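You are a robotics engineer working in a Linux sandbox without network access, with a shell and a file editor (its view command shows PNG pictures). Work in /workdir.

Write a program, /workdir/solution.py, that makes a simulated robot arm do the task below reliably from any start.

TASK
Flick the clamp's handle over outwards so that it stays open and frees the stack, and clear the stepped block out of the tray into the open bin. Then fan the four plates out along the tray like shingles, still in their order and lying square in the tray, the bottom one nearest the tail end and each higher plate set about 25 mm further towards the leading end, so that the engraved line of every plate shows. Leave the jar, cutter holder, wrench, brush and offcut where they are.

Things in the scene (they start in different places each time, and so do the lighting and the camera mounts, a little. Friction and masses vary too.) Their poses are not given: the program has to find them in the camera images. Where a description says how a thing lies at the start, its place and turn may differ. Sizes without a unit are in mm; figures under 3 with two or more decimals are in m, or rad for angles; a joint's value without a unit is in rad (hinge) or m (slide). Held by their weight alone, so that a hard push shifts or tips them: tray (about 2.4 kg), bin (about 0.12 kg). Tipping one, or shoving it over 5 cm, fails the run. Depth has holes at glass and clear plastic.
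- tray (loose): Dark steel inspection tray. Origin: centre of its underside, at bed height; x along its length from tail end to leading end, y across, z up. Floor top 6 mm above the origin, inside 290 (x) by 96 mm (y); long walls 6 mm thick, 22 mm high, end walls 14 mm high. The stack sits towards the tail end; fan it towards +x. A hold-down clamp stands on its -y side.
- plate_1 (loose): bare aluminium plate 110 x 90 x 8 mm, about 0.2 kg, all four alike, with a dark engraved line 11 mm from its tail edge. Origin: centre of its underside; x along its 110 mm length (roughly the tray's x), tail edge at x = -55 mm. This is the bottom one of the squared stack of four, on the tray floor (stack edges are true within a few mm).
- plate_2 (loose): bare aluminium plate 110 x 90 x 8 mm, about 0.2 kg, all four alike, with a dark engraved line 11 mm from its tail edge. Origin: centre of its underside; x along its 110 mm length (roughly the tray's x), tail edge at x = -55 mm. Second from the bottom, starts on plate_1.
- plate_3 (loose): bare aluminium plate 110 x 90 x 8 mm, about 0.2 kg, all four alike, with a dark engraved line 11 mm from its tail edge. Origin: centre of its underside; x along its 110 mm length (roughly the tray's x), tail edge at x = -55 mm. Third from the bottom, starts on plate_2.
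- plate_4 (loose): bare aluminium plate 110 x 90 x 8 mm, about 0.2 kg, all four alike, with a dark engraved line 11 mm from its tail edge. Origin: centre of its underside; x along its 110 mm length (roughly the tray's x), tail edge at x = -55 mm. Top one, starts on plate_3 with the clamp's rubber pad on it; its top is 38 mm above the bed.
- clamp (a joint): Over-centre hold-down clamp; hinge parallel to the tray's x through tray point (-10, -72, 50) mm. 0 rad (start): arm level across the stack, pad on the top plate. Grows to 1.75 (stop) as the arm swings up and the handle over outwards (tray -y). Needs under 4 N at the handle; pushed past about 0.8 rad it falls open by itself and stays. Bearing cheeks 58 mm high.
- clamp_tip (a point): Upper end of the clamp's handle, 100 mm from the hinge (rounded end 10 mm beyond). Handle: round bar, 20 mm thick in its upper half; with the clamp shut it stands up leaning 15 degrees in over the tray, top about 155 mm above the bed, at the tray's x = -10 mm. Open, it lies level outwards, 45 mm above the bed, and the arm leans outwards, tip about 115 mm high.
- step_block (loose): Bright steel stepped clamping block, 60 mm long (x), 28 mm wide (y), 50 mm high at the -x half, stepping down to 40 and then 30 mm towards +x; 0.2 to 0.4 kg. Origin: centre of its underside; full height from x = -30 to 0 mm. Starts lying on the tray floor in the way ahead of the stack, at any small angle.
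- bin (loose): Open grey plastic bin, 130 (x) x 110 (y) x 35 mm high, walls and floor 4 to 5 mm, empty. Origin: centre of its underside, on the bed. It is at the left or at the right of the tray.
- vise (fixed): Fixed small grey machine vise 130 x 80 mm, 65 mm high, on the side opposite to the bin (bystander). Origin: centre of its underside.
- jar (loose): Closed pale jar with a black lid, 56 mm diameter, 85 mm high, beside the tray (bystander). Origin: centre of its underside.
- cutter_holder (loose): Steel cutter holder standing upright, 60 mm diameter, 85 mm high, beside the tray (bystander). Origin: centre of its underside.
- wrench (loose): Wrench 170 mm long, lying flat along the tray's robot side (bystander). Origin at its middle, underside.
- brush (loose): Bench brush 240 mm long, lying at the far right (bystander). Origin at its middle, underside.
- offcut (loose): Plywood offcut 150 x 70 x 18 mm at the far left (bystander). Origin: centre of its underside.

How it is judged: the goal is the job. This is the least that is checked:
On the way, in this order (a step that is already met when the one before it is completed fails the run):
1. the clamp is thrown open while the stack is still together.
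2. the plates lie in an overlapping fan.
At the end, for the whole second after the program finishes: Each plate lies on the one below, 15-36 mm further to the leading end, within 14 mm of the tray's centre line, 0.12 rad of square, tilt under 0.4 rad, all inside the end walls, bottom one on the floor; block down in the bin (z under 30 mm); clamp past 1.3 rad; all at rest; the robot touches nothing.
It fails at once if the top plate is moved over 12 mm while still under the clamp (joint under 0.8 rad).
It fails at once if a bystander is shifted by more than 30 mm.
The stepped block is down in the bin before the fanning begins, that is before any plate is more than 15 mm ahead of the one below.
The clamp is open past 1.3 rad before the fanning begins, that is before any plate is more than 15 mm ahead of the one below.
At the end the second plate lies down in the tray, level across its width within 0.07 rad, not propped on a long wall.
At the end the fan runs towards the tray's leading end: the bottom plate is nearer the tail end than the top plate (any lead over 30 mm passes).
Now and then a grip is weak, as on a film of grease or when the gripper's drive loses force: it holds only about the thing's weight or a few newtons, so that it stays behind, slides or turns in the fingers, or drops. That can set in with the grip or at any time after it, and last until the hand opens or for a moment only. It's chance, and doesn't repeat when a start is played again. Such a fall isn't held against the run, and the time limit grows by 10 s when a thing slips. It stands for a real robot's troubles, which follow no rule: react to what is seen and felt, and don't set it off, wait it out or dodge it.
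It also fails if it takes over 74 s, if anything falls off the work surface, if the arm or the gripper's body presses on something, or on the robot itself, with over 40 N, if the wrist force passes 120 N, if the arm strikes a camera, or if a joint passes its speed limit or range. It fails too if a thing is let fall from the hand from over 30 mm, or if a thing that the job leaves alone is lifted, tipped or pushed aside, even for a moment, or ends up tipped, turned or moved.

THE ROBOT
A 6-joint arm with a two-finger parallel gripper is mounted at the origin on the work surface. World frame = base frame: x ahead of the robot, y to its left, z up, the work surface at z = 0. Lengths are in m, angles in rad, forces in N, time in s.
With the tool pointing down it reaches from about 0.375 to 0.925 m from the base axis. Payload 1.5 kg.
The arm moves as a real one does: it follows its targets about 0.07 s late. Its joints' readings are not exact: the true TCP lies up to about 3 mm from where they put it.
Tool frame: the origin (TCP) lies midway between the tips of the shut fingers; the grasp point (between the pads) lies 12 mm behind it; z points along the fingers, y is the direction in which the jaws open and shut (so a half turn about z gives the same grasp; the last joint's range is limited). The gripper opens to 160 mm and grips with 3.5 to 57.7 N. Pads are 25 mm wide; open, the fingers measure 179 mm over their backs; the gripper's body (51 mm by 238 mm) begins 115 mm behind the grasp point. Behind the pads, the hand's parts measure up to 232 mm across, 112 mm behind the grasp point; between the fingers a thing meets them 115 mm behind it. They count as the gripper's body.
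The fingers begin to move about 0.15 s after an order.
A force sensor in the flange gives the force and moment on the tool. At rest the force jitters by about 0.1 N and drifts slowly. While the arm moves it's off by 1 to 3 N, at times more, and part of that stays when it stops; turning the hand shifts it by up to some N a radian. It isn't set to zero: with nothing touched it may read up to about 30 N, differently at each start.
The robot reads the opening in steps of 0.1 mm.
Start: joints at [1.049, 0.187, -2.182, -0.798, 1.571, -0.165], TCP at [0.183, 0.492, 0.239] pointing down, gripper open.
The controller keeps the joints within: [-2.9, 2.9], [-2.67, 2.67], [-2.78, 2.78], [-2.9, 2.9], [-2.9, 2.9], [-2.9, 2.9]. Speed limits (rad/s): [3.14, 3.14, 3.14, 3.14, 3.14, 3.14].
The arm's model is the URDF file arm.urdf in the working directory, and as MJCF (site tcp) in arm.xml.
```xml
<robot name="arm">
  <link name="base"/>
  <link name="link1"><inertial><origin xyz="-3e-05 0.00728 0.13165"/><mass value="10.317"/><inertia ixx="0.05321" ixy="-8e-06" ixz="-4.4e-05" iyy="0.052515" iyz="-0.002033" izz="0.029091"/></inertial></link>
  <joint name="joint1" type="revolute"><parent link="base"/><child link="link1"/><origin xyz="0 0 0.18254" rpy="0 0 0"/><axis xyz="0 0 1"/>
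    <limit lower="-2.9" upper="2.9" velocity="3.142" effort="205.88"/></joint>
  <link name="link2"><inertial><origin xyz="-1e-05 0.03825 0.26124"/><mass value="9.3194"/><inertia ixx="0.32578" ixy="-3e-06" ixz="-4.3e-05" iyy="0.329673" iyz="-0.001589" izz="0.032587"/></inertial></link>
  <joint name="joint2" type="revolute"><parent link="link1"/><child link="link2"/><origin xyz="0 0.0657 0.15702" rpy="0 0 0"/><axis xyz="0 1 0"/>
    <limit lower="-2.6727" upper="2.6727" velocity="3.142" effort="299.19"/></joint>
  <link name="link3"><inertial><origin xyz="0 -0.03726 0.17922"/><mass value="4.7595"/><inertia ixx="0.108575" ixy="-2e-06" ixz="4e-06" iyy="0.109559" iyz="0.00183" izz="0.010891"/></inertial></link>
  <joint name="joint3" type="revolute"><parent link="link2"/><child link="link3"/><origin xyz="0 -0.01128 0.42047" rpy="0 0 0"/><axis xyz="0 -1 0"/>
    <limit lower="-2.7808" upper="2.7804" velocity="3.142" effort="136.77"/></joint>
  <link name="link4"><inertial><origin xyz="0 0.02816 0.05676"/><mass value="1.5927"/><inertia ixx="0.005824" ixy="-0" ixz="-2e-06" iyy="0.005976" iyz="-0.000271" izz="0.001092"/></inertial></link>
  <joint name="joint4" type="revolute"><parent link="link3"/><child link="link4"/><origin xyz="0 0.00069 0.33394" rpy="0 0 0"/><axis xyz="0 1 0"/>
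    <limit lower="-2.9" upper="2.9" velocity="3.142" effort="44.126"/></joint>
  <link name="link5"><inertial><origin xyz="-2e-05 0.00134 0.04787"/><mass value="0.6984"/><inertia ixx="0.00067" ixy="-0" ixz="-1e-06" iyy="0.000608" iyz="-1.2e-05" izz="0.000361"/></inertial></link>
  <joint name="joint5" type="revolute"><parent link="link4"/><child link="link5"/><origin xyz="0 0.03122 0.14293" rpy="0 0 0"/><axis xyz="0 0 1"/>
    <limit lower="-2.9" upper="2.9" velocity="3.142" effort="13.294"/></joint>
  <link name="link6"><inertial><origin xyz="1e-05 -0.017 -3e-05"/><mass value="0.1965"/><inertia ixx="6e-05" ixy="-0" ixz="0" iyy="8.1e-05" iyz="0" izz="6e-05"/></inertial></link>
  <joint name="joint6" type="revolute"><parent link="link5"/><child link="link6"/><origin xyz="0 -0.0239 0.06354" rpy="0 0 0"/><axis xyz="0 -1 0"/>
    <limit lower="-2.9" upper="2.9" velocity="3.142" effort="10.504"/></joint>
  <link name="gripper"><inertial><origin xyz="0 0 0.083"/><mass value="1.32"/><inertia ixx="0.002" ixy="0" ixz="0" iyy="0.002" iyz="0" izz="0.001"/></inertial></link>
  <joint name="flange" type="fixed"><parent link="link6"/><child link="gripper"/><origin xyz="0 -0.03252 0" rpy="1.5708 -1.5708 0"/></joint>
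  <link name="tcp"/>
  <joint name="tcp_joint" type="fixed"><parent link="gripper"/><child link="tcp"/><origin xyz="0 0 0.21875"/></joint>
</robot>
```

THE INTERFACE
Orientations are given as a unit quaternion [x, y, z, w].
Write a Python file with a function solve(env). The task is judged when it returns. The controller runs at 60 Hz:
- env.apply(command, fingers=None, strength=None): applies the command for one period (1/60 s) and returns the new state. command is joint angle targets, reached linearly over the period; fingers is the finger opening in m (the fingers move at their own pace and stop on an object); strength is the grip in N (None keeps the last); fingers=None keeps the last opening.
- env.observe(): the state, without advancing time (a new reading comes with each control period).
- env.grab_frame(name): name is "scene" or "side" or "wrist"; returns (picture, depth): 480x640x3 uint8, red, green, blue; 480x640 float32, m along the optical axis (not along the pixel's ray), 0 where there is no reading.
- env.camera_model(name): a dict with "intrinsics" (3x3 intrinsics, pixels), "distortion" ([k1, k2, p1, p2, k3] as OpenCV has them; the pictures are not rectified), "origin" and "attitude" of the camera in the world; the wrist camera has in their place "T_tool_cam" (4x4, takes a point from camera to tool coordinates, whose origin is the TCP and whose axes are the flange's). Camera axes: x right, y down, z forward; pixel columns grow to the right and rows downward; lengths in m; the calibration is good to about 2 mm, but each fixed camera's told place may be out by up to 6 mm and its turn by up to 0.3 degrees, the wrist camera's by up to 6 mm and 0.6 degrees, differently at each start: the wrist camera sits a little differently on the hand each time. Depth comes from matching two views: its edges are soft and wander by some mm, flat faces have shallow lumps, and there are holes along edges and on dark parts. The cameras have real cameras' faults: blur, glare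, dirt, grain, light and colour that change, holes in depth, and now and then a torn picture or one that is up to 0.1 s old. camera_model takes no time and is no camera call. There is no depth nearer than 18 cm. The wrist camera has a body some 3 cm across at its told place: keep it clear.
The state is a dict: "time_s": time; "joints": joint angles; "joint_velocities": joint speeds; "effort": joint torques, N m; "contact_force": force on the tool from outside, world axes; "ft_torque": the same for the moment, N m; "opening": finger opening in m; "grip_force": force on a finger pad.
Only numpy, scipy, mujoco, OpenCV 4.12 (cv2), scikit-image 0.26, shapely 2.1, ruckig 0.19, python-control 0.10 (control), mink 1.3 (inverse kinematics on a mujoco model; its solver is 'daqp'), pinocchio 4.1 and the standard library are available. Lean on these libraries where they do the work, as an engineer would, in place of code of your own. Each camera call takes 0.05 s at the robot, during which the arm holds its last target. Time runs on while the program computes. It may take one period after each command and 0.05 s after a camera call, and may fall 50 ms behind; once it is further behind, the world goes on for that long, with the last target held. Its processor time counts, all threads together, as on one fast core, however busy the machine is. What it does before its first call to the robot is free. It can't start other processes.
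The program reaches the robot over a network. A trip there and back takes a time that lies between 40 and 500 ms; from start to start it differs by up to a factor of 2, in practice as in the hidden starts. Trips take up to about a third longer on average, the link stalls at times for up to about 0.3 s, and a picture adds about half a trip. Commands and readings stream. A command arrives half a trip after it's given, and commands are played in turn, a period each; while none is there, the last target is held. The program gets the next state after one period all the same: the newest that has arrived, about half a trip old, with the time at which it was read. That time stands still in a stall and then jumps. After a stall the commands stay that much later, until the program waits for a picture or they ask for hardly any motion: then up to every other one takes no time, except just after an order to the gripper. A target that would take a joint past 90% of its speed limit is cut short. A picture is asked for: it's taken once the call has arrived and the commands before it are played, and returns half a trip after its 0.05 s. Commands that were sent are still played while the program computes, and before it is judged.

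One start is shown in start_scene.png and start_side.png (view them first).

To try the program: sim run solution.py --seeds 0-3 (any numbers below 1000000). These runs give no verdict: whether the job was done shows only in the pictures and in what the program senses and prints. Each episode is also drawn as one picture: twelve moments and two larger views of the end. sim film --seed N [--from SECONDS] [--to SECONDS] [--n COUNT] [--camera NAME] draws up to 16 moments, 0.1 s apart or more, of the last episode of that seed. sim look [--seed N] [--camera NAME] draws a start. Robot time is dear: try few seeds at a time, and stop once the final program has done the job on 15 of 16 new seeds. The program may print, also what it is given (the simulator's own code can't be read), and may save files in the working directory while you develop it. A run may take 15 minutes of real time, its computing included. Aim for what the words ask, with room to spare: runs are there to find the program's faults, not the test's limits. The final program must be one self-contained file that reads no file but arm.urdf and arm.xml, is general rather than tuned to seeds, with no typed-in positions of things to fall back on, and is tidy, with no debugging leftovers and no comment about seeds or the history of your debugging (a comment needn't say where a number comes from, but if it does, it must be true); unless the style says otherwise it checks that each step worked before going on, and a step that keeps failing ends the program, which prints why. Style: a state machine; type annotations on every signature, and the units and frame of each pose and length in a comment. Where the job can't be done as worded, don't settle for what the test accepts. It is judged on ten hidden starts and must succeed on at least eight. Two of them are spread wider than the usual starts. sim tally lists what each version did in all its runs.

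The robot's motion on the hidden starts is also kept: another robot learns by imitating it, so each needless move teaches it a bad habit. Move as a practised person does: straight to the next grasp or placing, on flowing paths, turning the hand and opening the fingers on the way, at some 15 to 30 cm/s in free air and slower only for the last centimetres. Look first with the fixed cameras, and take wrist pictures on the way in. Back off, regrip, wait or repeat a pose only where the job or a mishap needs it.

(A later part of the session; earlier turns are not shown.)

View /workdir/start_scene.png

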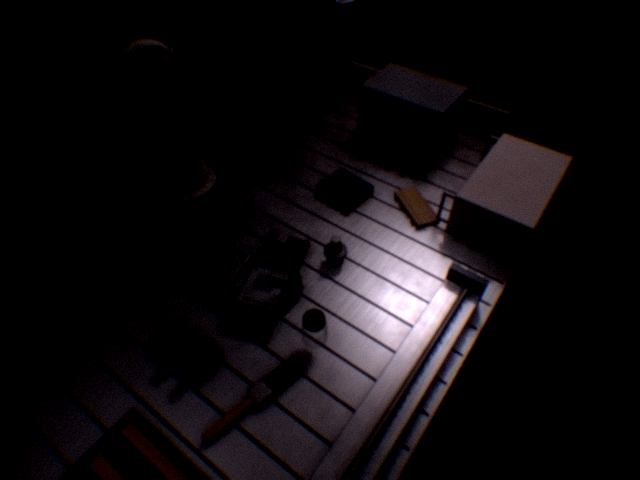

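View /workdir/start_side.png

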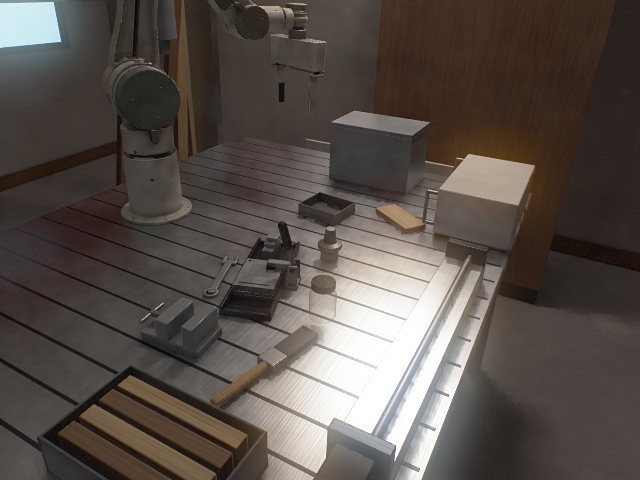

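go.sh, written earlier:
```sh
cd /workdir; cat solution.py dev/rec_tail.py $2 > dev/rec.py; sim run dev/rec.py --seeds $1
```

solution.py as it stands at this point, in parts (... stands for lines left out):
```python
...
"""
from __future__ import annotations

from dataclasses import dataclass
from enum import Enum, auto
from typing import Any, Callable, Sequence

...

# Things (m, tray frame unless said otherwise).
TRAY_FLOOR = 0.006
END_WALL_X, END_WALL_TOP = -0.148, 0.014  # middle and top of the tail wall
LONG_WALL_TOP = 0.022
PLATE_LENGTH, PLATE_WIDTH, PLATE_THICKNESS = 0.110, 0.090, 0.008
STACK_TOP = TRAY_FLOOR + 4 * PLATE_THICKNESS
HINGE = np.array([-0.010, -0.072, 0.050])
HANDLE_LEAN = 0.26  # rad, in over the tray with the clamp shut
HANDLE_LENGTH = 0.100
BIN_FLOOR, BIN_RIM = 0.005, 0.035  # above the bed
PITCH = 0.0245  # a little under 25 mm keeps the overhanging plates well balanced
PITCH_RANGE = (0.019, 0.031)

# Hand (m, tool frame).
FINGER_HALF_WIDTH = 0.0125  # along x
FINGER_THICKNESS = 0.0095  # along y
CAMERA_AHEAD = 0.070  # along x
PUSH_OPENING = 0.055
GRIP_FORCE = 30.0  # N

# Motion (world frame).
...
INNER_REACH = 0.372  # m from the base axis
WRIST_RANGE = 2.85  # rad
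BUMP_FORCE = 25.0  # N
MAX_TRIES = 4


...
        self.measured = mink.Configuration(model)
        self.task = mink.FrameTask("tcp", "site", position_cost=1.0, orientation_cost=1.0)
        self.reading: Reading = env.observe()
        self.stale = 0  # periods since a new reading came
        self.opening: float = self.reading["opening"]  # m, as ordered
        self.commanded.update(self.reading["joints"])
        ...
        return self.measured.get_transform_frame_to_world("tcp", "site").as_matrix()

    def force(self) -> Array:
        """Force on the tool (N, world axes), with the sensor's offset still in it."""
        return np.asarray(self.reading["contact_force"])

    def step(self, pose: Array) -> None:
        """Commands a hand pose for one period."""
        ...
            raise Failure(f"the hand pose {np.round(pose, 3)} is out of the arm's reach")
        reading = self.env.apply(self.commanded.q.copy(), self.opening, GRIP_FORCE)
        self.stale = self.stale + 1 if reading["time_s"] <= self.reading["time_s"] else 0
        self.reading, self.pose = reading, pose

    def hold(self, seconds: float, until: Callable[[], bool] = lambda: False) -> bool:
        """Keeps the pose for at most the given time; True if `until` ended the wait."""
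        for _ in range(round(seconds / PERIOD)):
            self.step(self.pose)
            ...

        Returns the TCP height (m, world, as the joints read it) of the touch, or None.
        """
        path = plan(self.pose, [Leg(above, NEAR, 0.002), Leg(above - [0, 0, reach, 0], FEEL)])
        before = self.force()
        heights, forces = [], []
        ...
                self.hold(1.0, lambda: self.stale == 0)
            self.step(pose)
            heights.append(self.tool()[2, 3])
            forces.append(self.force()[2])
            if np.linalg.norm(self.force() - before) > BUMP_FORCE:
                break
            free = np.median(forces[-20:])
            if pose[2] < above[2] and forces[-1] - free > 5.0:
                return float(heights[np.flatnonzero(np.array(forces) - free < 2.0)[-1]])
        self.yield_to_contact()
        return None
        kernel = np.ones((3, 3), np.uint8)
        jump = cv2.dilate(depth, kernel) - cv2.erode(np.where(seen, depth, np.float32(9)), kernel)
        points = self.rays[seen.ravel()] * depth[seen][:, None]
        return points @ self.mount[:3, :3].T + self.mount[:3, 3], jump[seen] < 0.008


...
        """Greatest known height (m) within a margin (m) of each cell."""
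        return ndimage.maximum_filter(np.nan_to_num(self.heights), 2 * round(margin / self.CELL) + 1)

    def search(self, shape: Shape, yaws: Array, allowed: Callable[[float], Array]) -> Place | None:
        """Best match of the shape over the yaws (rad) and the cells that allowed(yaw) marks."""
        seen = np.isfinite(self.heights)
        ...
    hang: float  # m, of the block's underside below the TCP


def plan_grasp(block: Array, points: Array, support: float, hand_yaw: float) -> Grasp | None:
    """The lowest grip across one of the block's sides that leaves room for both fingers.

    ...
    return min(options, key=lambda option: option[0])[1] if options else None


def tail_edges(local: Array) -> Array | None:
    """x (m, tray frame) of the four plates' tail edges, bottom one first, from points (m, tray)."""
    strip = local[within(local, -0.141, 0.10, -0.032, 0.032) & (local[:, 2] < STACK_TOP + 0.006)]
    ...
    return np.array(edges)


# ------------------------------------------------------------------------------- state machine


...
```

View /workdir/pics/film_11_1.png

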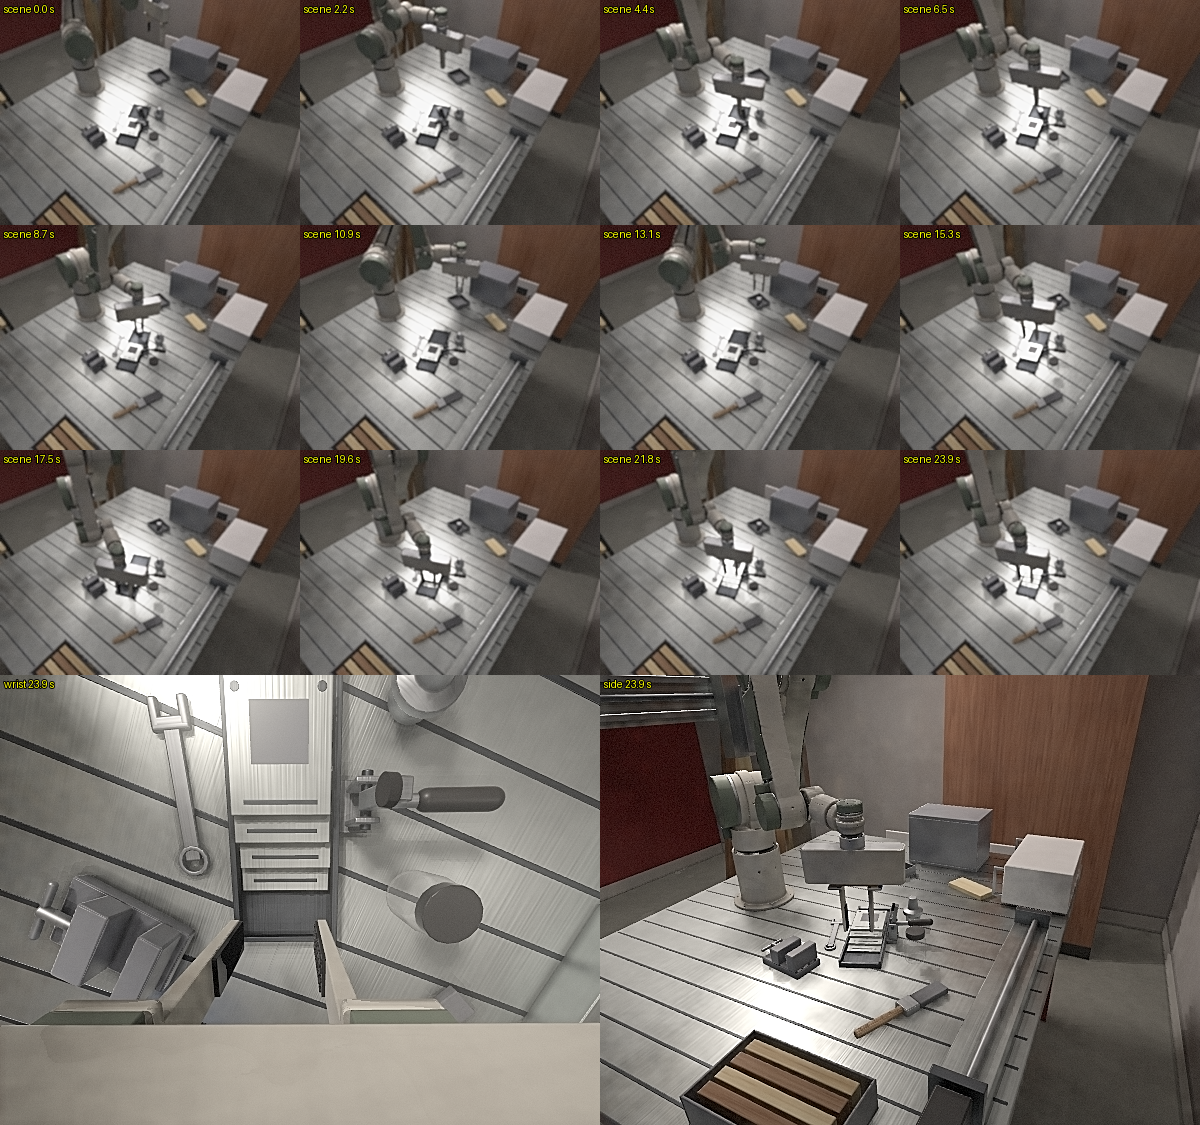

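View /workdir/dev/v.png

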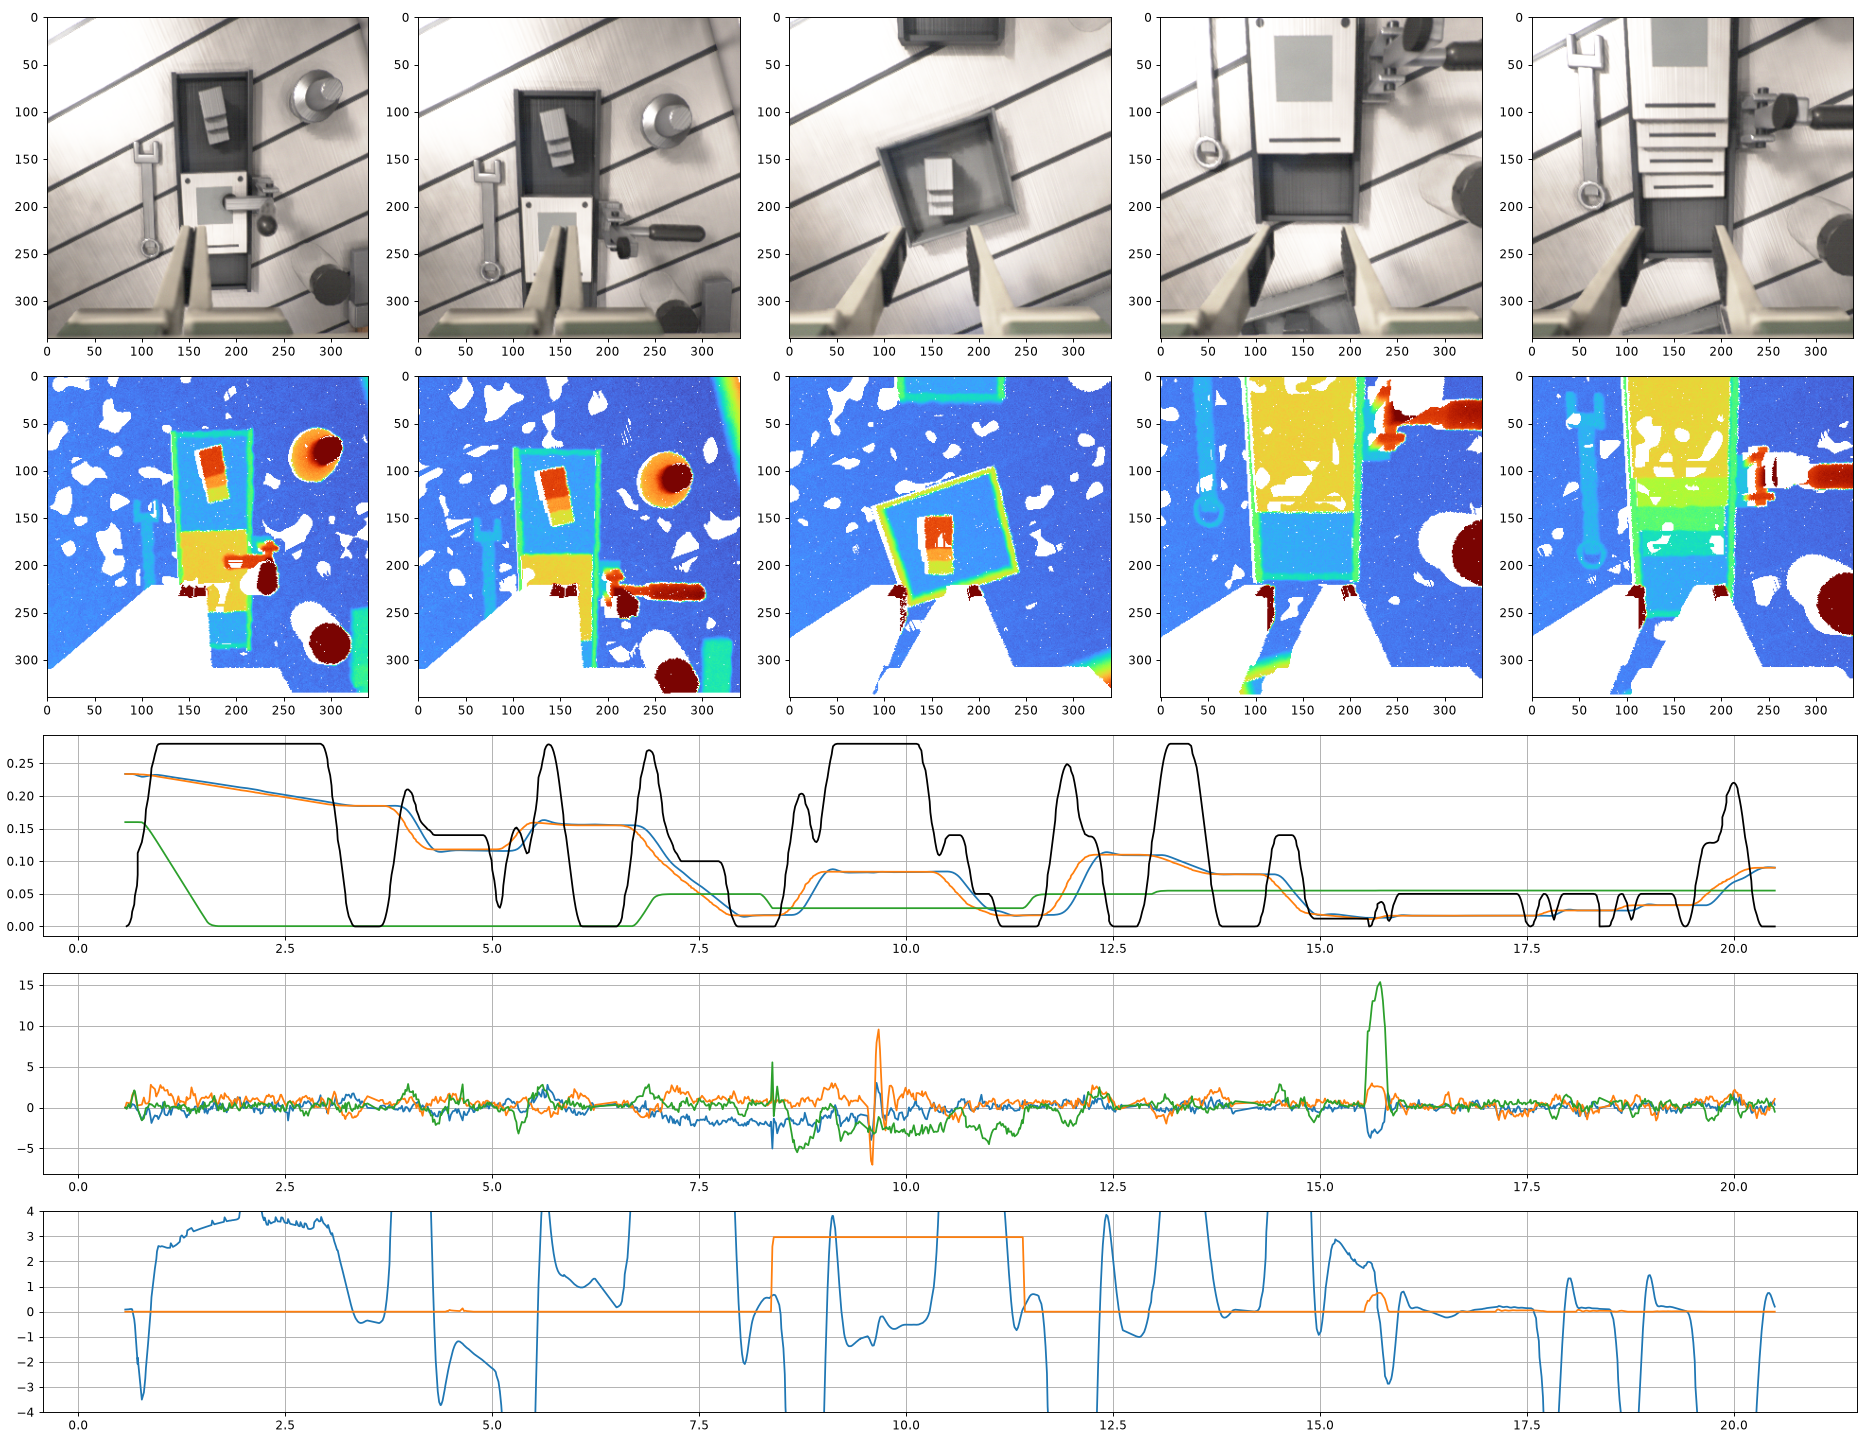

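```bash
cd /workdir; python - <<'E'
s=open('solution.py').read()
def rep(a,b,n=1):
    global s
    assert s.count(a)>=1,a
    s=s.replace(a,b)
rep('''END_WALL_X, END_WALL_TOP = -0.148, 0.014  # middle and top of the tail wall
''','''TAIL_WALL_X = -0.145  # inner face
END_WALL_TOP = 0.014
''')
rep('''PITCH_RANGE = (0.019, 0.031)
''','''PITCH_RANGE = (0.020, 0.030)  # a step outside this is corrected
SQUARING = 0.004  # the whole stack is pushed this far to bring its edges flush
''')
rep('''STACK_TOP = TRAY_FLOOR + 4 * PLATE_THICKNESS
''','''STACK_TOP = TRAY_FLOOR + 4 * PLATE_THICKNESS
''')
rep('GRIP_FORCE = 30.0','GRIP_FORCE = 22.0')
rep('''PUSH_OPENING = 0.055
''','''# Outlines of the gripper's body and of the camera: x, y and height above the TCP.
HAND_OUTLINE = np.array([(x, y, 0.120) for x in (-0.026, 0.026) for y in np.linspace(-0.12, 0.12, 9)]
                        + [(0.088, y, 0.180) for y in (-0.03, 0.0, 0.03)])
PUSH_OPENING = 0.055
''')
rep('MAX_TRIES = 4','MAX_TRIES = 6  # entries into any one state')
rep('from dataclasses import dataclass\n','from collections import deque\nfrom dataclasses import dataclass\n')
rep('''        self.stale = 0  # periods''','''        self.forces = deque([self.reading["contact_force"]], maxlen=7)  # N, world axes
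        self.stale = 0  # periods''')
rep('''        """Force on the tool (N, world axes), with the sensor's offset still in it."""
        return np.asarray(self.reading["contact_force"])
''','''        """Force on the tool (N, world axes) without brief jolts, but with the sensor's offset."""
        return np.median(self.forces, axis=0)

    def at_rest(self) -> bool:
        """Whether the hand has come to a stop at its commanded pose."""
        return bool(np.abs(self.reading["joint_velocities"]).max() < 0.025
                    and np.linalg.norm(self.tool()[:3, 3] - self.pose[:3]) < 0.003)
''')
rep('''        self.reading, self.pose = reading, pose
''','''        self.reading, self.pose = reading, pose
        if not self.stale:
            self.forces.append(reading["contact_force"])
''')
rep('''            forces.append(self.force()[2])
''','''            forces.append(self.reading["contact_force"][2])
''')
rep('''            if pose[2] < above[2] and forces[-1] - free > 5.0:
''','''            if heights[-1] < above[2] and min(forces[-2:]) - free > 4.5:
''')
rep('Leg(above, NEAR, 0.002)','Leg(above, NEAR, 0.001)')
rep('jump[seen] < 0.008','(jump < 0.03 * depth)[seen]')
rep('''    def search(self''','''    def hand_clear(self, pose: Array) -> bool:
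        """Whether the gripper's body and the camera stay off everything at a hand pose."""
        outline = Place(pose[0], pose[1], pose[3]).world(HAND_OUTLINE)
        return bool(np.all(self.spread(0.015)[self.index(outline)] < pose[2] + outline[:, 2]))

    def search(self''')
a=s.index('def plan_grasp'); b=s.index('def tail_edges')
s=s[:a]+'''def plan_grasp(block: Array, points: Array, terrain: HeightMap, hand_yaw: float) -> Grasp | None:
    """A deep grip across one of the block's sides that leaves room for both fingers.

    block and points (everything seen) are in m, world; hand_yaw (rad, world) is the present yaw.
    """
    support = max(0.0, float(np.median(np.nan_to_num(terrain.heights[terrain.index(block)]))))
    top = np.percentile(block[:, 2], 90)
    angle = np.radians(cv2.minAreaRect(block[:, :2].astype(np.float32))[2])
    centre = np.average(block[:, :2], axis=0, weights=np.maximum(block[:, 2] - support, 0.001))
    points = points[np.linalg.norm(points[:, :2] - centre, axis=1) < 0.09]

    def sides(yaw: float) -> Array:
        return np.percentile(Place(*centre, yaw).local(block)[:, 1], [1, 99])

    options = []
    for axis in (angle, angle + np.pi / 2):
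        yaw = min(axis + np.radians(np.arange(-8, 9)), key=lambda yaw: np.ptp(sides(yaw)))
        frame = Place(*Place(*centre, yaw).world([0.0, sides(yaw).mean()]), yaw)
        width = np.ptp(sides(yaw)) + 0.002  # the edges' smear is left out of the points
        local = frame.local(points)
        beside = np.abs(local[:, 1]) - width / 2
        in_line = (np.abs(local[:, 0]) < FINGER_HALF_WIDTH + 0.004) & (beside > 0.003)
        for gap in (0.011, 0.006):
            under = np.sort(local[in_line & (beside < gap + FINGER_THICKNESS + 0.004), 2])
            floor = under[-8] if len(under) >= 8 else max(support, LONG_WALL_TOP)
            z = max(floor + 0.005, support + 0.009, top - 0.038)
            if z > top - 0.005:
                continue
            for near in (hand_yaw, hand_yaw - np.pi, hand_yaw + np.pi):
                pose = frame.hand(0.0, 0.0, z, reachable_yaw(yaw, centre, near))
                if terrain.hand_clear(pose):
                    shallow = max(0.0, 0.018 - (top - z))
                    cost = width + 0.3 * z - gap + 5 * shallow + 0.005 * abs(pose[3] - hand_yaw)
                    options.append((cost, Grasp(pose, width, width + 2 * gap, z - support)))
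                    break
    return min(options, key=lambda option: option[0])[1] if options else None


'''+s[b:]
a=s.index('# ------------------------------------------------------------------------------- state machine')
s=s[:a]+'''def fan_strokes(tails: Array) -> list[tuple[int, float]]:
    """Pushes that widen the short steps: plate (0 = bottom) and its tail edge's goal (m, tray x)."""
    tails, strokes = tails.copy(), []
    for plate in (1, 2, 3):
        step = tails[plate] - tails[plate - 1]
        if step < PITCH_RANGE[0]:
            tails[plate:] += PITCH - step  # the plates above ride along
            strokes.append((plate, float(tails[plate])))
    return strokes


# ------------------------------------------------------------------------------- state machine


class State(Enum):
    SURVEY = auto()
    SIGHT_TRAY = auto()
    FLICK_CLAMP = auto()
    REACH_BLOCK = auto()
    GRIP_BLOCK = auto()
    PLACE_BLOCK = auto()
    SIGHT_BLOCK = auto()
    SIGHT_STACK = auto()
    TOUCH_TRAY = auto()
    FAN_PLATES = auto()
    CHECK_FAN = auto()
    PUSH_BACK = auto()
    DONE = auto()


class Job:
    """One method per state; each does its step, checks it and names the next state."""

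    tray: Place
    bin: Place
    view: Array  # the latest wrist view: points in m, world
    faces: Array  # the same without the smear at depth edges
    block_at: Array  # m, world x and y: where the block was last seen or felt
    grasp: Grasp
    tails: Array  # m, tray x of the plates' tail edges, bottom one first
    strokes: list[tuple[int, float]]  # as fan_strokes gives them
    z_offset: float  # m, the joints' reading of the TCP's height less its true height

    def __init__(self, env: Any) -> None:
        self.loaded_tray = Shape(LOADED_TRAY, 0.004, (0.0, 0.06))
        self.tray_walls = Shape(TRAY_WALLS, 0.002, (0.0, LONG_WALL_TOP))
        self.top_plate = Shape(TOP_PLATE, 0.0015, (STACK_TOP - 0.008, STACK_TOP - 0.002))
        self.bin_shape = Shape(BIN, 0.005, (0.0, 0.06))
        self.terrain = HeightMap()
        self.cameras = {name: Camera(env, name) for name in ("scene", "side", "wrist")}
        self.arm = Arm(env)
        self.tries = dict.fromkeys(State, 0)
        self.trouble = ""
        self.block_missed = False  # the last search for it showed nothing

    def run(self) -> None:
        """Steps through the states until the job is done; raises Failure otherwise."""
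        state = State.SURVEY
        while state is not State.DONE:
            self.tries[state] += 1
            limit = 2 * MAX_TRIES if state is State.SIGHT_BLOCK else MAX_TRIES
            if self.tries[state] > limit:
                raise Failure(f"{state.name} was tried {limit} times; last trouble: {self.trouble}")
            print(f"{self.arm.reading['time_s']:5.1f} s  {state.name}")
            state = getattr(self, state.name.lower())()

    def retry(self, trouble: str, state: State) -> State:
        """Notes what went wrong and passes on the state that deals with it."""
        self.trouble = trouble
        print(f"         {trouble}")
        return state

    # Moves and looks that the states share.

    def travel(self, legs: Sequence[Leg]) -> None:
        """A move on which nothing should resist."""
        if not self.arm.move(legs):
            raise Failure(f"the hand met resistance at {np.round(self.arm.pose[:3], 3)}")

    def open_fingers(self, opening: float) -> None:
        """Opens the fingers (m) and waits until they have let go."""
        self.arm.opening = opening
        if not self.arm.hold(1.5, lambda: self.arm.reading["opening"] > opening - 0.008):
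            raise Failure("the fingers do not open")

    def look(self) -> Array:
        """Takes a wrist view once the hand is at rest: points in m, world, without the fingers."""
        arm = self.arm
        arm.hold(0.7, arm.at_rest)
        points, on_face = self.cameras["wrist"].points()
        arm.reading = arm.env.observe()
        half = arm.reading["opening"] / 2 + 0.035
        keep = (points[:, 2] > 0.025) | ~within(points, -0.04, 0.025, -half, half)
        tool = arm.tool()
        self.view = level_wrist_view(points[keep] @ tool[:3, :3].T + tool[:3, 3], tool[:3, 3])
        self.faces = self.view[on_face[keep]]
        return self.view

    def over_tray(self, x: float, y: float, z: float) -> Array:
        """Hand pose at x, y, z (m, tray frame) with the jaws across the tray."""
        tail = self.tray.world([TAIL_WALL_X, 0.0])
        return self.tray.hand(x, y, z, reachable_yaw(self.tray.yaw, tail, self.tray.yaw))

    def viewpoint(self, x: float, y: float, z: float) -> Array:
        """As over_tray, but x and y (m, tray frame) place the wrist camera."""
        pose = self.over_tray(x, y, z)
        pose[:2] -= turn(pose[3]) @ [CAMERA_AHEAD, 0.0]
        return pose

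    def push_height(self, plate: int) -> float:
        """TCP height (m, world) that clears what is under a plate (0 = bottom) and meets its edge."""
        return TRAY_FLOOR + plate * PLATE_THICKNESS + 0.003 + self.z_offset

    def clear_height(self, start: Array, goal: Array) -> float:
        """Greatest height (m) of the things that the fingers pass between two places (m, world)."""
        line = np.linspace(start[:2], goal[:2], 100)
        return float(self.terrain.spread(0.04)[self.terrain.index(line)].max())

    def cross_to(self, goal: Array) -> list[Leg]:
        """Legs that take the empty hand to a hand pose, over whatever is in between."""
        start = self.arm.pose
        height = self.clear_height(start, goal) + 0.03
        legs = [Leg(goal, FAST)]
        if goal[2] < height:
            legs.insert(0, Leg(np.array([*goal[:2], height, goal[3]]), FAST, 0.04))
        if start[2] < height:
            rise = max(height, goal[2])
            legs.insert(0, Leg(np.array([*start[:2], rise, start[3]]), FAST, rise - height + 0.025))
        return legs

    # What the latest wrist view shows.

    def refit_tray(self) -> bool:
        """Refines the tray's place; False if the view does not agree with it."""
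        tray, agree = self.tray_walls.fit(self.view[self.view[:, 2] < 0.027], self.tray)
        if agree > 0.75:
            self.tray = tray
        return agree > 0.75

    def refit_bin(self) -> None:
        """Refines the bin's place if the view shows enough of it."""
        low = self.view[self.view[:, 2] < BIN_RIM + 0.004]
        rim = self.bin.local(low[low[:, 2] > BIN_RIM - 0.01])
        walls = [(0.04, 0.09, -0.03, 0.03), (-0.09, -0.04, -0.03, 0.03),
                 (-0.04, 0.04, 0.035, 0.08), (-0.04, 0.04, -0.08, -0.035)]
        if sum(within(rim, *wall).sum() > 40 for wall in walls) >= 3:
            place, agree = self.bin_shape.fit(low, self.bin)
            if agree > 0.5:
                self.bin = place

    def find_top_plate(self, x: float) -> Place | None:
        """The top plate's place, searched for around x (m, tray frame)."""
        low = self.view[self.view[:, 2] < STACK_TOP + 0.006]
        top = self.tray.local(low[low[:, 2] > STACK_TOP - 0.004])
        top = top[within(top, x - 0.09, x + 0.09, -0.04, 0.04)]
        if len(top) < 500:
            return None
        guess = self.tray.world([np.percentile(top[:, 0], [2, 98]).mean(), 0.0])
        plate, agree = self.top_plate.fit(low, Place(*guess, self.tray.yaw))
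        return plate if agree > 0.85 else None

    def find_block(self) -> Array | None:
        """The block's points (m, world): the lump above the height map that is nearest block_at."""
        near = self.faces[np.linalg.norm(self.faces[:, :2] - self.block_at, axis=1) < 0.25]
        ground = self.terrain.spread(0.005)[self.terrain.index(near)]
        return min(blobs(near[(near[:, 2] > ground + 0.012) & (near[:, 2] < 0.11)]), default=None,
                   key=lambda blob: np.linalg.norm(blob[:, :2].mean(axis=0) - self.block_at))

    def in_bin(self, block: Array) -> bool:
        """Whether the block's points (m, world) lie down inside the bin."""
        inside = within(self.bin.local(block), -0.065, 0.065, -0.055, 0.055)
        return bool(inside.mean() > 0.95 and np.percentile(block[:, 2], 95) < BIN_FLOOR + 0.055)

    def map_tray(self, stack: Place) -> None:
        """Enters the tray in the height map as it is with the clamp open and without the block."""
        cells = self.tray.local(self.terrain.cells)
        self.terrain.heights[within(cells, -0.16, 0.16, -0.10, 0.065)] = 0.0
        self.terrain.update(self.faces)
        heights = self.terrain.heights
        heights[within(cells, -0.151, 0.151, -0.054, 0.054)] = LONG_WALL_TOP
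        heights[within(cells, -0.151, 0.151, -0.048, 0.048)] = END_WALL_TOP
        heights[within(cells, -0.145, 0.145, -0.048, 0.048)] = TRAY_FLOOR
        heights[within(stack.local(self.terrain.cells), *TOP_PLATE[1][:4])] = STACK_TOP
        heights[within(cells, -0.022, 0.002, -0.095, -0.065)] = 0.125  # the clamp's raised arm

    # The states.

    def survey(self) -> State:
        """Finds tray and bin from afar, and trues the wrist camera on the open fingers."""
        wrist, tool = self.cameras["wrist"], self.arm.tool()
        fixed = self.cameras["scene" if self.tries[State.SURVEY] % 2 else "side"]
        far, far_faces = fixed.points()
        near, near_faces = wrist.points()
        error = mount_error(near, self.arm.reading["opening"])
        if error is None:
            return self.retry("the fingertips do not show in the wrist picture", State.SURVEY)
        wrist.mount[:3, 3] -= error
        near = (near[near_faces & (near[:, 2] > 0.1)] - error) @ tool[:3, :3].T + tool[:3, 3]
        near = level_wrist_view(near, tool[:3, 3])[::2]
        far = level_fixed_view(far[far_faces], fixed.mount[:3, 3])
        hand = (np.linalg.norm(far[:, :2] - tool[:2, 3], axis=1) < 0.15) & (far[:, 2] > 0.1)
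        far = far[~hand & (far[:, 2] < 0.3)]
        self.terrain.update(far)
        self.terrain.update(near)

        tray = find_tray(self.terrain, self.loaded_tray)
        if tray is None:
            return self.retry("no tray with a shut clamp is to be seen", State.SURVEY)
        self.tray = self.loaded_tray.fit(far[far[:, 2] < 0.05], tray)[0]
        place = find_bin(self.terrain, self.bin_shape, self.tray)
        if place is None:
            return self.retry("no bin is to be seen", State.SURVEY)
        both = np.vstack([far, near])
        self.bin = self.bin_shape.fit(both[both[:, 2] < 0.05], place)[0]
        return State.SIGHT_TRAY

    def sight_tray(self) -> State:
        """Brings the shut fingers in beside the handle's top and measures the tray from there."""
        self.arm.opening = 0.0
        self.travel([Leg(self.over_tray(HINGE[0], 0.015, 0.185), FAST)])
        self.look()
        if not self.refit_tray():
            return self.retry("the tray's walls do not match the wrist picture", State.SIGHT_TRAY)
        self.terrain.update(self.faces)
        return State.FLICK_CLAMP

    def flick_clamp(self) -> State:
        """Sweeps the handle outwards past its dead centre, then swings on towards the block."""
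        x, z = HINGE[0], 0.118  # m, tray frame
        self.travel([Leg(self.over_tray(x, 0.0, z), FAST, 0.035),
                     Leg(self.over_tray(x, -0.125, z), NEAR, 0.004),
                     Leg(self.over_tray(x, -0.125, 0.16), FAST, 0.025),
                     Leg(self.viewpoint(0.065, -0.015, 0.155), FAST)])
        for _ in range(3):
            angle = clamp_angle(self.tray.local(self.look()))
            if angle is not None and angle > 1.4:
                break
        else:
            self.travel([Leg(self.arm.pose + [0.0, 0.0, 0.03, 0.0], FAST)])
            return self.retry(f"the clamp is not seen open (angle {angle})", State.SIGHT_TRAY)
        self.refit_tray()
        # The fingers hide the stack's tail end from here, so its leading edge places it.
        local = self.tray.local(self.faces)
        top = local[within(local, -0.10, 0.042, -0.04, 0.04) & (np.abs(local[:, 2] - STACK_TOP) < 0.003)]
        if len(top) < 200:
            raise Failure("the stack is not to be seen in the tray")
        self.tails = np.full(4, np.percentile(top[:, 0], 98) - PLATE_LENGTH)
        self.map_tray(Place(*self.tray.world([self.tails[3] + PLATE_LENGTH / 2, 0.0]), self.tray.yaw))
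        self.block_at = self.tray.world([(self.tails[3] + PLATE_LENGTH - TAIL_WALL_X) / 2, 0.0])
        return State.REACH_BLOCK

    def reach_block(self) -> State:
        """Brings the open fingers down around the block, as the latest view shows it."""
        arm, block = self.arm, self.find_block()
        if block is None:
            return self.retry("the block is not to be seen", State.SIGHT_BLOCK)
        self.block_at = block[:, :2].mean(axis=0)
        grasp = plan_grasp(block, self.faces, self.terrain, arm.pose[3])
        if grasp is None:
            return self.retry("there is no room for the fingers beside the block", State.SIGHT_BLOCK)
        self.grasp, arm.opening = grasp, grasp.opening
        above = np.array([*grasp.pose[:2], block[:, 2].max() + 0.03, grasp.pose[3]])
        if not arm.move([Leg(above, FAST, 0.02), Leg(grasp.pose, 0.11)], bump=14.0):
            return self.retry("a finger met something on the way to the block", State.SIGHT_BLOCK)
        return State.GRIP_BLOCK

    def holding(self) -> bool:
        """Whether the jaws stand at about the block's width."""
        return -0.015 < self.arm.reading["opening"] - self.grasp.width < 0.008

    def grip_block(self) -> State:
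        """Closes the fingers and feels whether they have the block firmly."""
        arm = self.arm
        arm.opening = 0.0
        if arm.hold(1.0, lambda: self.holding() and arm.reading["grip_force"] > 0.6 * GRIP_FORCE):
            return State.PLACE_BLOCK
        on_block = self.holding()
        self.open_fingers(self.grasp.opening)
        if on_block:
            return self.retry("the grip is weak", State.GRIP_BLOCK)
        return self.retry("the fingers did not close on the block", State.SIGHT_BLOCK)

    def set_down_pose(self) -> Array:
        """Hand pose that stands the held block in the middle of the bin, the hand clear of all else."""
        centre = np.array([self.bin.x, self.bin.y])
        if self.grasp.width > 0.04:  # the opened fingers need the bin's length
            yaws = self.bin.yaw + np.pi / 2 + np.pi * np.arange(-3, 3)
        else:
            yaws = self.over_tray(0.0, 0.0, 0.0)[3] + np.radians(np.arange(-180, 181, 10))
        yaws = yaws[np.abs(yaws - wrist_centre(centre)) < WRIST_RANGE]
        turning = np.abs(yaws - self.arm.pose[3]) + 1.1 * np.abs(yaws - self.over_tray(0.0, 0.0, 0.0)[3])
        for yaw in yaws[np.argsort(turning)]:
            pose = np.array([*centre, BIN_FLOOR + self.grasp.hang + 0.001, yaw])
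            if self.terrain.hand_clear(pose):
                return pose
        raise Failure("there is no room for the hand over the bin")

    def place_block(self) -> State:
        """Carries the block over and sets it down on the bin's floor."""
        arm, start, goal = self.arm, self.arm.pose, self.set_down_pose()

        def dropped() -> bool:
            if self.holding():
                self.block_at = arm.tool()[:2, 3]
            return not self.holding()

        # High enough for a block that has slid down to the fingertips.
        height = max(self.clear_height(start, goal), BIN_RIM) + self.grasp.hang + 0.045
        height = max(height, start[2] + 0.025)
        arrived = arm.move([Leg(np.array([*start[:2], height, start[3]]), FAST, 0.035),
                            Leg(np.array([*goal[:2], height, goal[3]]), FAST, 0.03),
                            Leg(goal + [0.0, 0.0, 0.010, 0.0], NEAR, 0.006),
                            Leg(goal, SLOW)], watch=dropped, bump=16.0)
        if dropped():
            arm.opening = self.grasp.opening
            return self.retry("the block slipped out of the fingers", State.SIGHT_BLOCK)
        if not arrived and np.linalg.norm(arm.pose[:2] - goal[:2]) > 0.01:
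            return self.retry("the block met something on the way to the bin", State.PLACE_BLOCK)
        self.open_fingers(max(self.grasp.opening, arm.reading["opening"] + 0.014))
        return State.SIGHT_BLOCK

    def sight_block(self) -> State:
        """Rises to see where the block lies: in the bin, or somewhere to be picked up from."""
        arm = self.arm
        spot = self.block_at - turn(arm.pose[3]) @ [0.03, 0.0]  # out of the camera's way
        height = 0.22 if self.block_missed else max(0.12, self.clear_height(spot, spot) + 0.03)
        yaw = reachable_yaw(arm.pose[3], spot, arm.pose[3])
        legs = self.cross_to(np.array([*spot, height, yaw]))
        if arm.pose[2] < 0.08 and len(legs) == 1:
            legs.insert(0, Leg(np.array([*arm.pose[:2], height, arm.pose[3]]), FAST, 0.04))
        self.travel(legs)
        self.look()
        self.refit_bin()
        block = self.find_block()
        if block is None:
            if self.block_missed:
                self.block_at = self.block_at - turn(yaw) @ [0.08, 0.0]  # it may be under the hand
            self.block_missed = True
            return self.retry("the block is not to be seen", State.SIGHT_BLOCK)
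        if self.in_bin(block):
            return State.SIGHT_STACK
        centre = block[:, :2].mean(axis=0)
        offset = Place(*self.block_at, yaw).local(centre)
        far_off = self.block_missed or not within(offset, -0.012, 0.09, -0.07, 0.07)
        self.block_at, self.block_missed = centre, False
        if far_off:
            return self.retry("the block needs a closer look", State.SIGHT_BLOCK)
        return State.REACH_BLOCK

    def sight_stack(self) -> State:
        """Goes to just behind and above the stack and measures it from there."""
        self.arm.opening = PUSH_OPENING
        self.travel(self.cross_to(self.viewpoint(self.tails[3] + 0.05, 0.0, 0.08)))
        self.look()
        self.refit_tray()
        plate = self.find_top_plate(self.tails[3] + PLATE_LENGTH / 2)
        if plate is None:
            return self.retry("the top plate does not match the wrist picture", State.SIGHT_STACK)
        self.tails = np.full(4, self.tray.local([plate.x, plate.y])[0] - PLATE_LENGTH / 2)
        return State.TOUCH_TRAY

    def touch_tray(self) -> State:
        """Sets the fingertips down behind the stack, which gives their true height."""
        tail = self.tails[0]
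        x = tail - FINGER_HALF_WIDTH - 0.007 - 0.002 * (self.tries[State.TOUCH_TRAY] - 1)
        if x - FINGER_HALF_WIDTH > TAIL_WALL_X + 0.004:
            level = TRAY_FLOOR
            self.strokes = [(0, tail + SQUARING)] + fan_strokes(self.tails + SQUARING)
        else:  # no room on the floor: the wall's top serves, and the stack stays as it is
            level, x = END_WALL_TOP, min(x, TAIL_WALL_X)
            self.strokes = fan_strokes(self.tails)
        touch = self.arm.feel_down(self.over_tray(x, 0.0, level + 0.006), 0.012)
        if touch is None or abs(touch - level) > 0.0045:
            return self.retry(f"the tray was not felt at its height (z {touch})", State.SIGHT_STACK)
        self.z_offset = touch - level
        return State.FAN_PLATES

    def fan_plates(self) -> State:
        """Pushes on the tail edges stroke by stroke, climbing from plate to plate in between."""
        legs = []
        x = self.tray.local(self.arm.pose[:2])[0]
        if self.arm.pose[2] > STACK_TOP:  # a correction, which starts from the viewpoint
            x = self.tails[self.strokes[0][0]:].min() - FINGER_HALF_WIDTH - 0.007
            legs.append(Leg(self.over_tray(x, 0.0, STACK_TOP + 0.012), FAST, 0.005))
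        for plate, goal in self.strokes:
            z = self.push_height(plate)
            legs.append(Leg(self.over_tray(x, 0.0, z), SLOW, 0.0015))
            legs.append(Leg(self.over_tray(goal - FINGER_HALF_WIDTH, 0.0, z), SLOW, 0.0002))
            x = goal - FINGER_HALF_WIDTH - 0.002  # eases off, so that climbing lifts no plate
        legs.append(Leg(self.over_tray(x - 0.008, 0.0, STACK_TOP + 0.025), NEAR, 0.02))
        self.travel(legs + [Leg(self.fan_viewpoint(), FAST)])
        return State.CHECK_FAN

    def fan_viewpoint(self) -> Array:
        """Hand pose from which the whole fan shows."""
        return self.viewpoint(self.tails[0] + 0.085, 0.0, 0.10)

    def check_fan(self) -> State:
        """Measures the fan; a fault must show in two pictures before the plates are touched again."""
        for _ in range(2):
            tails = tail_edges(self.tray.local(self.look()))
            plate = None if tails is None else self.find_top_plate(tails[3] + PLATE_LENGTH / 2)
            if plate is None:
                continue
            steps = np.diff(tails)
            aside, skew = self.tray.local([plate.x, plate.y])[1], plate.yaw - self.tray.yaw
            report = (f"steps {np.round(steps * 1000, 1)} mm, top plate {aside * 1000:.1f} mm aside "
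                      f"and {skew:.3f} rad askew")
            if PITCH_RANGE[0] <= steps.min() and steps.max() <= PITCH_RANGE[1]:
                if abs(aside) < 0.012 and abs(skew) < 0.10:
                    print(f"         {report}")
                    return State.DONE
        if plate is None:
            return self.retry("the plates do not show as flat steps", State.CHECK_FAN)
        self.tails, self.strokes = tails, fan_strokes(tails)
        if steps.max() > PITCH_RANGE[1]:
            return self.retry(f"a step is too long: {report}", State.PUSH_BACK)
        if self.strokes:
            return self.retry(f"a step is too short: {report}", State.FAN_PLATES)
        raise Failure(f"the fan is not square in the tray: {report}")

    def push_back(self) -> State:
        """Shortens the lowest overlong step by pushing on the leading edges."""
        plate = 1 + int(np.argmax(np.diff(self.tails) > PITCH_RANGE[1]))
        reach = PLATE_LENGTH + FINGER_HALF_WIDTH
        start, goal = self.tails.max() + reach + 0.008, self.tails[plate - 1] + PITCH + reach
        z, above = self.push_height(plate), STACK_TOP + 0.025
        self.travel([Leg(self.over_tray(start, 0.0, above), FAST, 0.01),
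                     Leg(self.over_tray(start, 0.0, z), SLOW, 0.0015),
                     Leg(self.over_tray(goal, 0.0, z), SLOW),
                     Leg(self.over_tray(goal + 0.008, 0.0, above), NEAR, 0.005),
                     Leg(self.fan_viewpoint(), FAST)])
        return State.CHECK_FAN


def solve(env: Any) -> None:
    """Does the job, or prints why it had to stop."""
    try:
        Job(env).run()
        print("Done: the clamp is open, the block is in the bin and the plates are fanned.")
    except Failure as failure:
        print(f"Stopped: {failure}")
'''
open('solution.py','w').write(s)
E
cd dev;  OMP_NUM_THREADS=1 OPENBLAS_NUM_THREADS=1 python off1.py | cut -c1-150; bash go.sh 2-7
```

```text
State.SIGHT_TRAY 0.35 [ 0.5656 -0.0422  1.2316] [ 0.485  0.33  -0.034] [-5.   2.7  0. ]
State.SIGHT_TRAY 0.37 [ 0.5193 -0.102   1.6421] [0.447 0.308 2.945] [-0.4  1.8  0. ]
State.SIGHT_TRAY 0.41 [ 0.4394 -0.0806  2.2915] [0.314 0.368 2.796] [-3.1 -2.4  0. ]
State.SIGHT_TRAY 0.4 [ 0.5575 -0.0653  1.1621] [ 0.438 -0.321  3.027] [-4.3  3.4  0. ]
State.SIGHT_TRAY 0.35 [0.4929 0.1138 1.2133] [0.415 0.364 2.943] [0.8 1.8 0. ]
State.SIGHT_TRAY 0.35 [0.4635 0.0924 1.3735] [ 0.352 -0.305  0.133] [3.7 3.2 0. ]
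State.SIGHT_TRAY 0.4 [ 0.6121 -0.1254  0.2051] [ 0.139 -0.316  1.874] [-4.   3.3  0. ]
    [ 0.6039 -0.1299  0.1307] 0.55 0.036 0.055 [-0.0467  0.0309] 0.129 0.93 None [-0.09536734 -0.09536734 -0.09536734 -0.09536734]
    [ 0.6019 -0.1299  0.1037] 0.56 0.037 0.054 [-0.0531  0.032 ] 0.05 0.89 None [-0.09527357 -0.09527357 -0.09527357 -0.09527357]
State.SIGHT_TRAY 0.4 [ 0.5307 -0.1563  0.308 ] [0.316 0.366 2.83 ] [-3.1 -2.5  0. ]
    [ 0.529  -0.1755  0.1345] 0.71 0.037 0.056 [-0.0347  0.0314] -0.011 0.9 None [-0.08700085 -0.08700085 -0.02421871 -0.02421871]
    [ 0.5259 -0.1686  0.1843] 0.63 0.038 0.06 [-0.0466  0.0305] -0.087 0.82 None [-0.0905832  -0.08844793 -0.08149139 -0.07861611]
State.SIGHT_TRAY 0.39 [ 0.5278 -0.1224  3.0198] [ 0.122 -0.301  1.656] [-4.9  2.7  0. ]
    [ 0.5437 -0.1272  3.0138] 0.55 0.038 0.052 [-0.0295 -0.0306] 0.172 0.86 1.8709216061064902 [-0.04241461 -0.04069752 -0.03171089 -0.03071482]
    [ 0.5473 -0.1288  2.9699] 0.54 0.037 0.061 [-0.0289 -0.0226] -0.008 0.69 1.852354118657537 [-0.03729524 -0.03595968 -0.02565482 -0.02425082]
seed 2: ran (22.05 s, 0.58 s of it while the program computed)
  peaks (forces smoothed over 0.04 s; joint_speed as a share of its limit): {'wrist_N': 23.03, 'joint_speed': 0.28}
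  printed:
      0.0 s  SURVEY
      0.0 s  SIGHT_TRAY
      3.5 s  FLICK_CLAMP
      6.4 s  REACH_BLOCK
      7.9 s  GRIP_BLOCK
      8.3 s  PLACE_BLOCK
     11.2 s  SIGHT_BLOCK
     12.4 s  SIGHT_STACK
     14.7 s  TOUCH_TRAY
     16.2 s  FAN_PLATES
     20.2 s  CHECK_FAN
             steps [26.5 24.3 24. ] mm, top plate 2.0 mm aside and 0.000 rad askew
    Done: the clamp is open, the block is in the bin and the plates are fanned.
    data/r_97584.pkl {'grasp': {'pose': array([0.58354122, 0.03004347, 0.01860905, 1.56545043]), 'width': np.float64(0.02784690782796756), 'opening': np.float64(0.04984690782796756), 'hang': np.float64(0.012609049610413021)}, 'z_offset': -0.0004449407457060243}
seed 3: ran (22.65 s, 0.67 s of it while the program computed)
  peaks (forces smoothed over 0.04 s; joint_speed as a share of its limit): {'wrist_N': 17.33, 'joint_speed': 0.29}
  printed:
      0.1 s  SURVEY
      0.1 s  SIGHT_TRAY
      3.7 s  FLICK_CLAMP
      6.5 s  REACH_BLOCK
      8.0 s  GRIP_BLOCK
      8.4 s  PLACE_BLOCK
     11.4 s  SIGHT_BLOCK
     12.7 s  SIGHT_STACK
     15.4 s  TOUCH_TRAY
     16.9 s  FAN_PLATES
     20.9 s  CHECK_FAN
             steps [24.9 25.7 23.4] mm, top plate 1.1 mm aside and 0.011 rad askew
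    Done: the clamp is open, the block is in the bin and the plates are fanned.
    data/r_97507.pkl {'grasp': {'pose': array([ 0.50628767, -0.00763532,  0.01862174,  1.55099879]), 'width': np.float64(0.028355653776497777), 'opening': np.float64(0.050355653776497776), 'hang': np.float64(0.01262174436454754)}, 'z_offset': -0.0004424727042164848}
seed 4: ran (16.86 s, 0.68 s of it while the program computed)
  peaks (forces smoothed over 0.04 s; joint_speed as a share of its limit): {'wrist_N': 28.0, 'joint_speed': 0.48}
  printed:
      0.1 s  SURVEY
      0.1 s  SIGHT_TRAY
      3.2 s  FLICK_CLAMP
      6.2 s  REACH_BLOCK
      7.7 s  GRIP_BLOCK
      8.1 s  PLACE_BLOCK
     10.6 s  SIGHT_BLOCK
     11.8 s  SIGHT_STACK
     13.7 s  TOUCH_TRAY
     15.3 s  FAN_PLATES
    Stopped: the hand met resistance at [0.464 0.017 0.006]
    data/r_97264.pkl {'grasp': {'pose': array([0.51439464, 0.19863121, 0.02684753, 0.79458387]), 'width': np.float64(0.028673169846512296), 'opening': np.float64(0.050673169846512295), 'hang': np.float64(0.020847527878189963)}, 'z_offset': -0.00044469841978658255}
seed 5: ran (6.15 s, 0.68 s of it while the program computed)
  peaks (forces smoothed over 0.04 s; joint_speed as a share of its limit): {'wrist_N': 5.05, 'joint_speed': 0.35}
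  printed:
      0.1 s  SURVEY
      0.1 s  SIGHT_TRAY
             the tray's walls do not match the wrist picture
      3.2 s  SIGHT_TRAY
             the tray's walls do not match the wrist picture
      3.5 s  SIGHT_TRAY
             the tray's walls do not match the wrist picture
      3.9 s  SIGHT_TRAY
             the tray's walls do not match the wrist picture
      4.2 s  SIGHT_TRAY
             the tray's walls do not match the wrist picture
      4.5 s  SIGHT_TRAY
             the tray's walls do not match the wrist picture
    Stopped: SIGHT_TRAY was tried 6 times; last trouble: the tray's walls do not match the wrist picture
    data/r_96287.pkl {'grasp': None, 'z_offset': None}
seed 6: ran (22.57 s, 0.64 s of it while the program computed)
  peaks (forces smoothed over 0.04 s; joint_speed as a share of its limit): {'wrist_N': 28.77, 'joint_speed': 0.34}
  printed:
      0.0 s  SURVEY
      0.0 s  SIGHT_TRAY
      3.7 s  FLICK_CLAMP
      6.4 s  REACH_BLOCK
      7.9 s  GRIP_BLOCK
      8.3 s  PLACE_BLOCK
     11.2 s  SIGHT_BLOCK
     12.6 s  SIGHT_STACK
     15.1 s  TOUCH_TRAY
     16.6 s  FAN_PLATES
     20.6 s  CHECK_FAN
             steps [24.8 24.7 25.2] mm, top plate 1.6 mm aside and 0.000 rad askew
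    Done: the clamp is open, the block is in the bin and the plates are fanned.
    data/r_95820.pkl {'grasp': {'pose': array([0.42887585, 0.01255615, 0.01863604, 1.45337569]), 'width': np.float64(0.027234586555447617), 'opening': np.float64(0.049234586555447615), 'hang': np.float64(0.01263604038683403)}, 'z_offset': -0.0002406772069323774}
seed 7: ran (21.82 s, 0.54 s of it while the program computed)
  peaks (forces smoothed over 0.04 s; joint_speed as a share of its limit): {'wrist_N': 24.22, 'joint_speed': 0.6}
  printed:
      0.0 s  SURVEY
      0.0 s  SIGHT_TRAY
      3.3 s  FLICK_CLAMP
      6.1 s  REACH_BLOCK
      8.1 s  GRIP_BLOCK
      8.5 s  PLACE_BLOCK
     11.2 s  SIGHT_BLOCK
     12.7 s  SIGHT_STACK
     14.5 s  TOUCH_TRAY
     16.1 s  FAN_PLATES
     20.1 s  CHECK_FAN
             steps [23.8 24.8 24.4] mm, top plate -0.1 mm aside and 0.004 rad askew
    Done: the clamp is open, the block is in the bin and the plates are fanned.
    data/r_95079.pkl {'grasp': {'pose': array([0.56894751, 0.17430735, 0.01818393, 2.81530682]), 'width': np.float64(0.027340813288861857), 'opening': np.float64(0.049340813288861855), 'hang': np.float64(0.012183928528661047)}, 'z_offset': -0.000520660608344126}
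seed 2 drawn, picture: /workdir/pics/film_17_2.png
seed 3 drawn, picture: /workdir/pics/film_17_3.png
seed 4 drawn, picture: /workdir/pics/film_17_4.png
seed 5 drawn, picture: /workdir/pics/film_17_5.png
seed 6 drawn, picture: /workdir/pics/film_17_6.png
seed 7 drawn, picture: /workdir/pics/film_17_7.png
6 run
```

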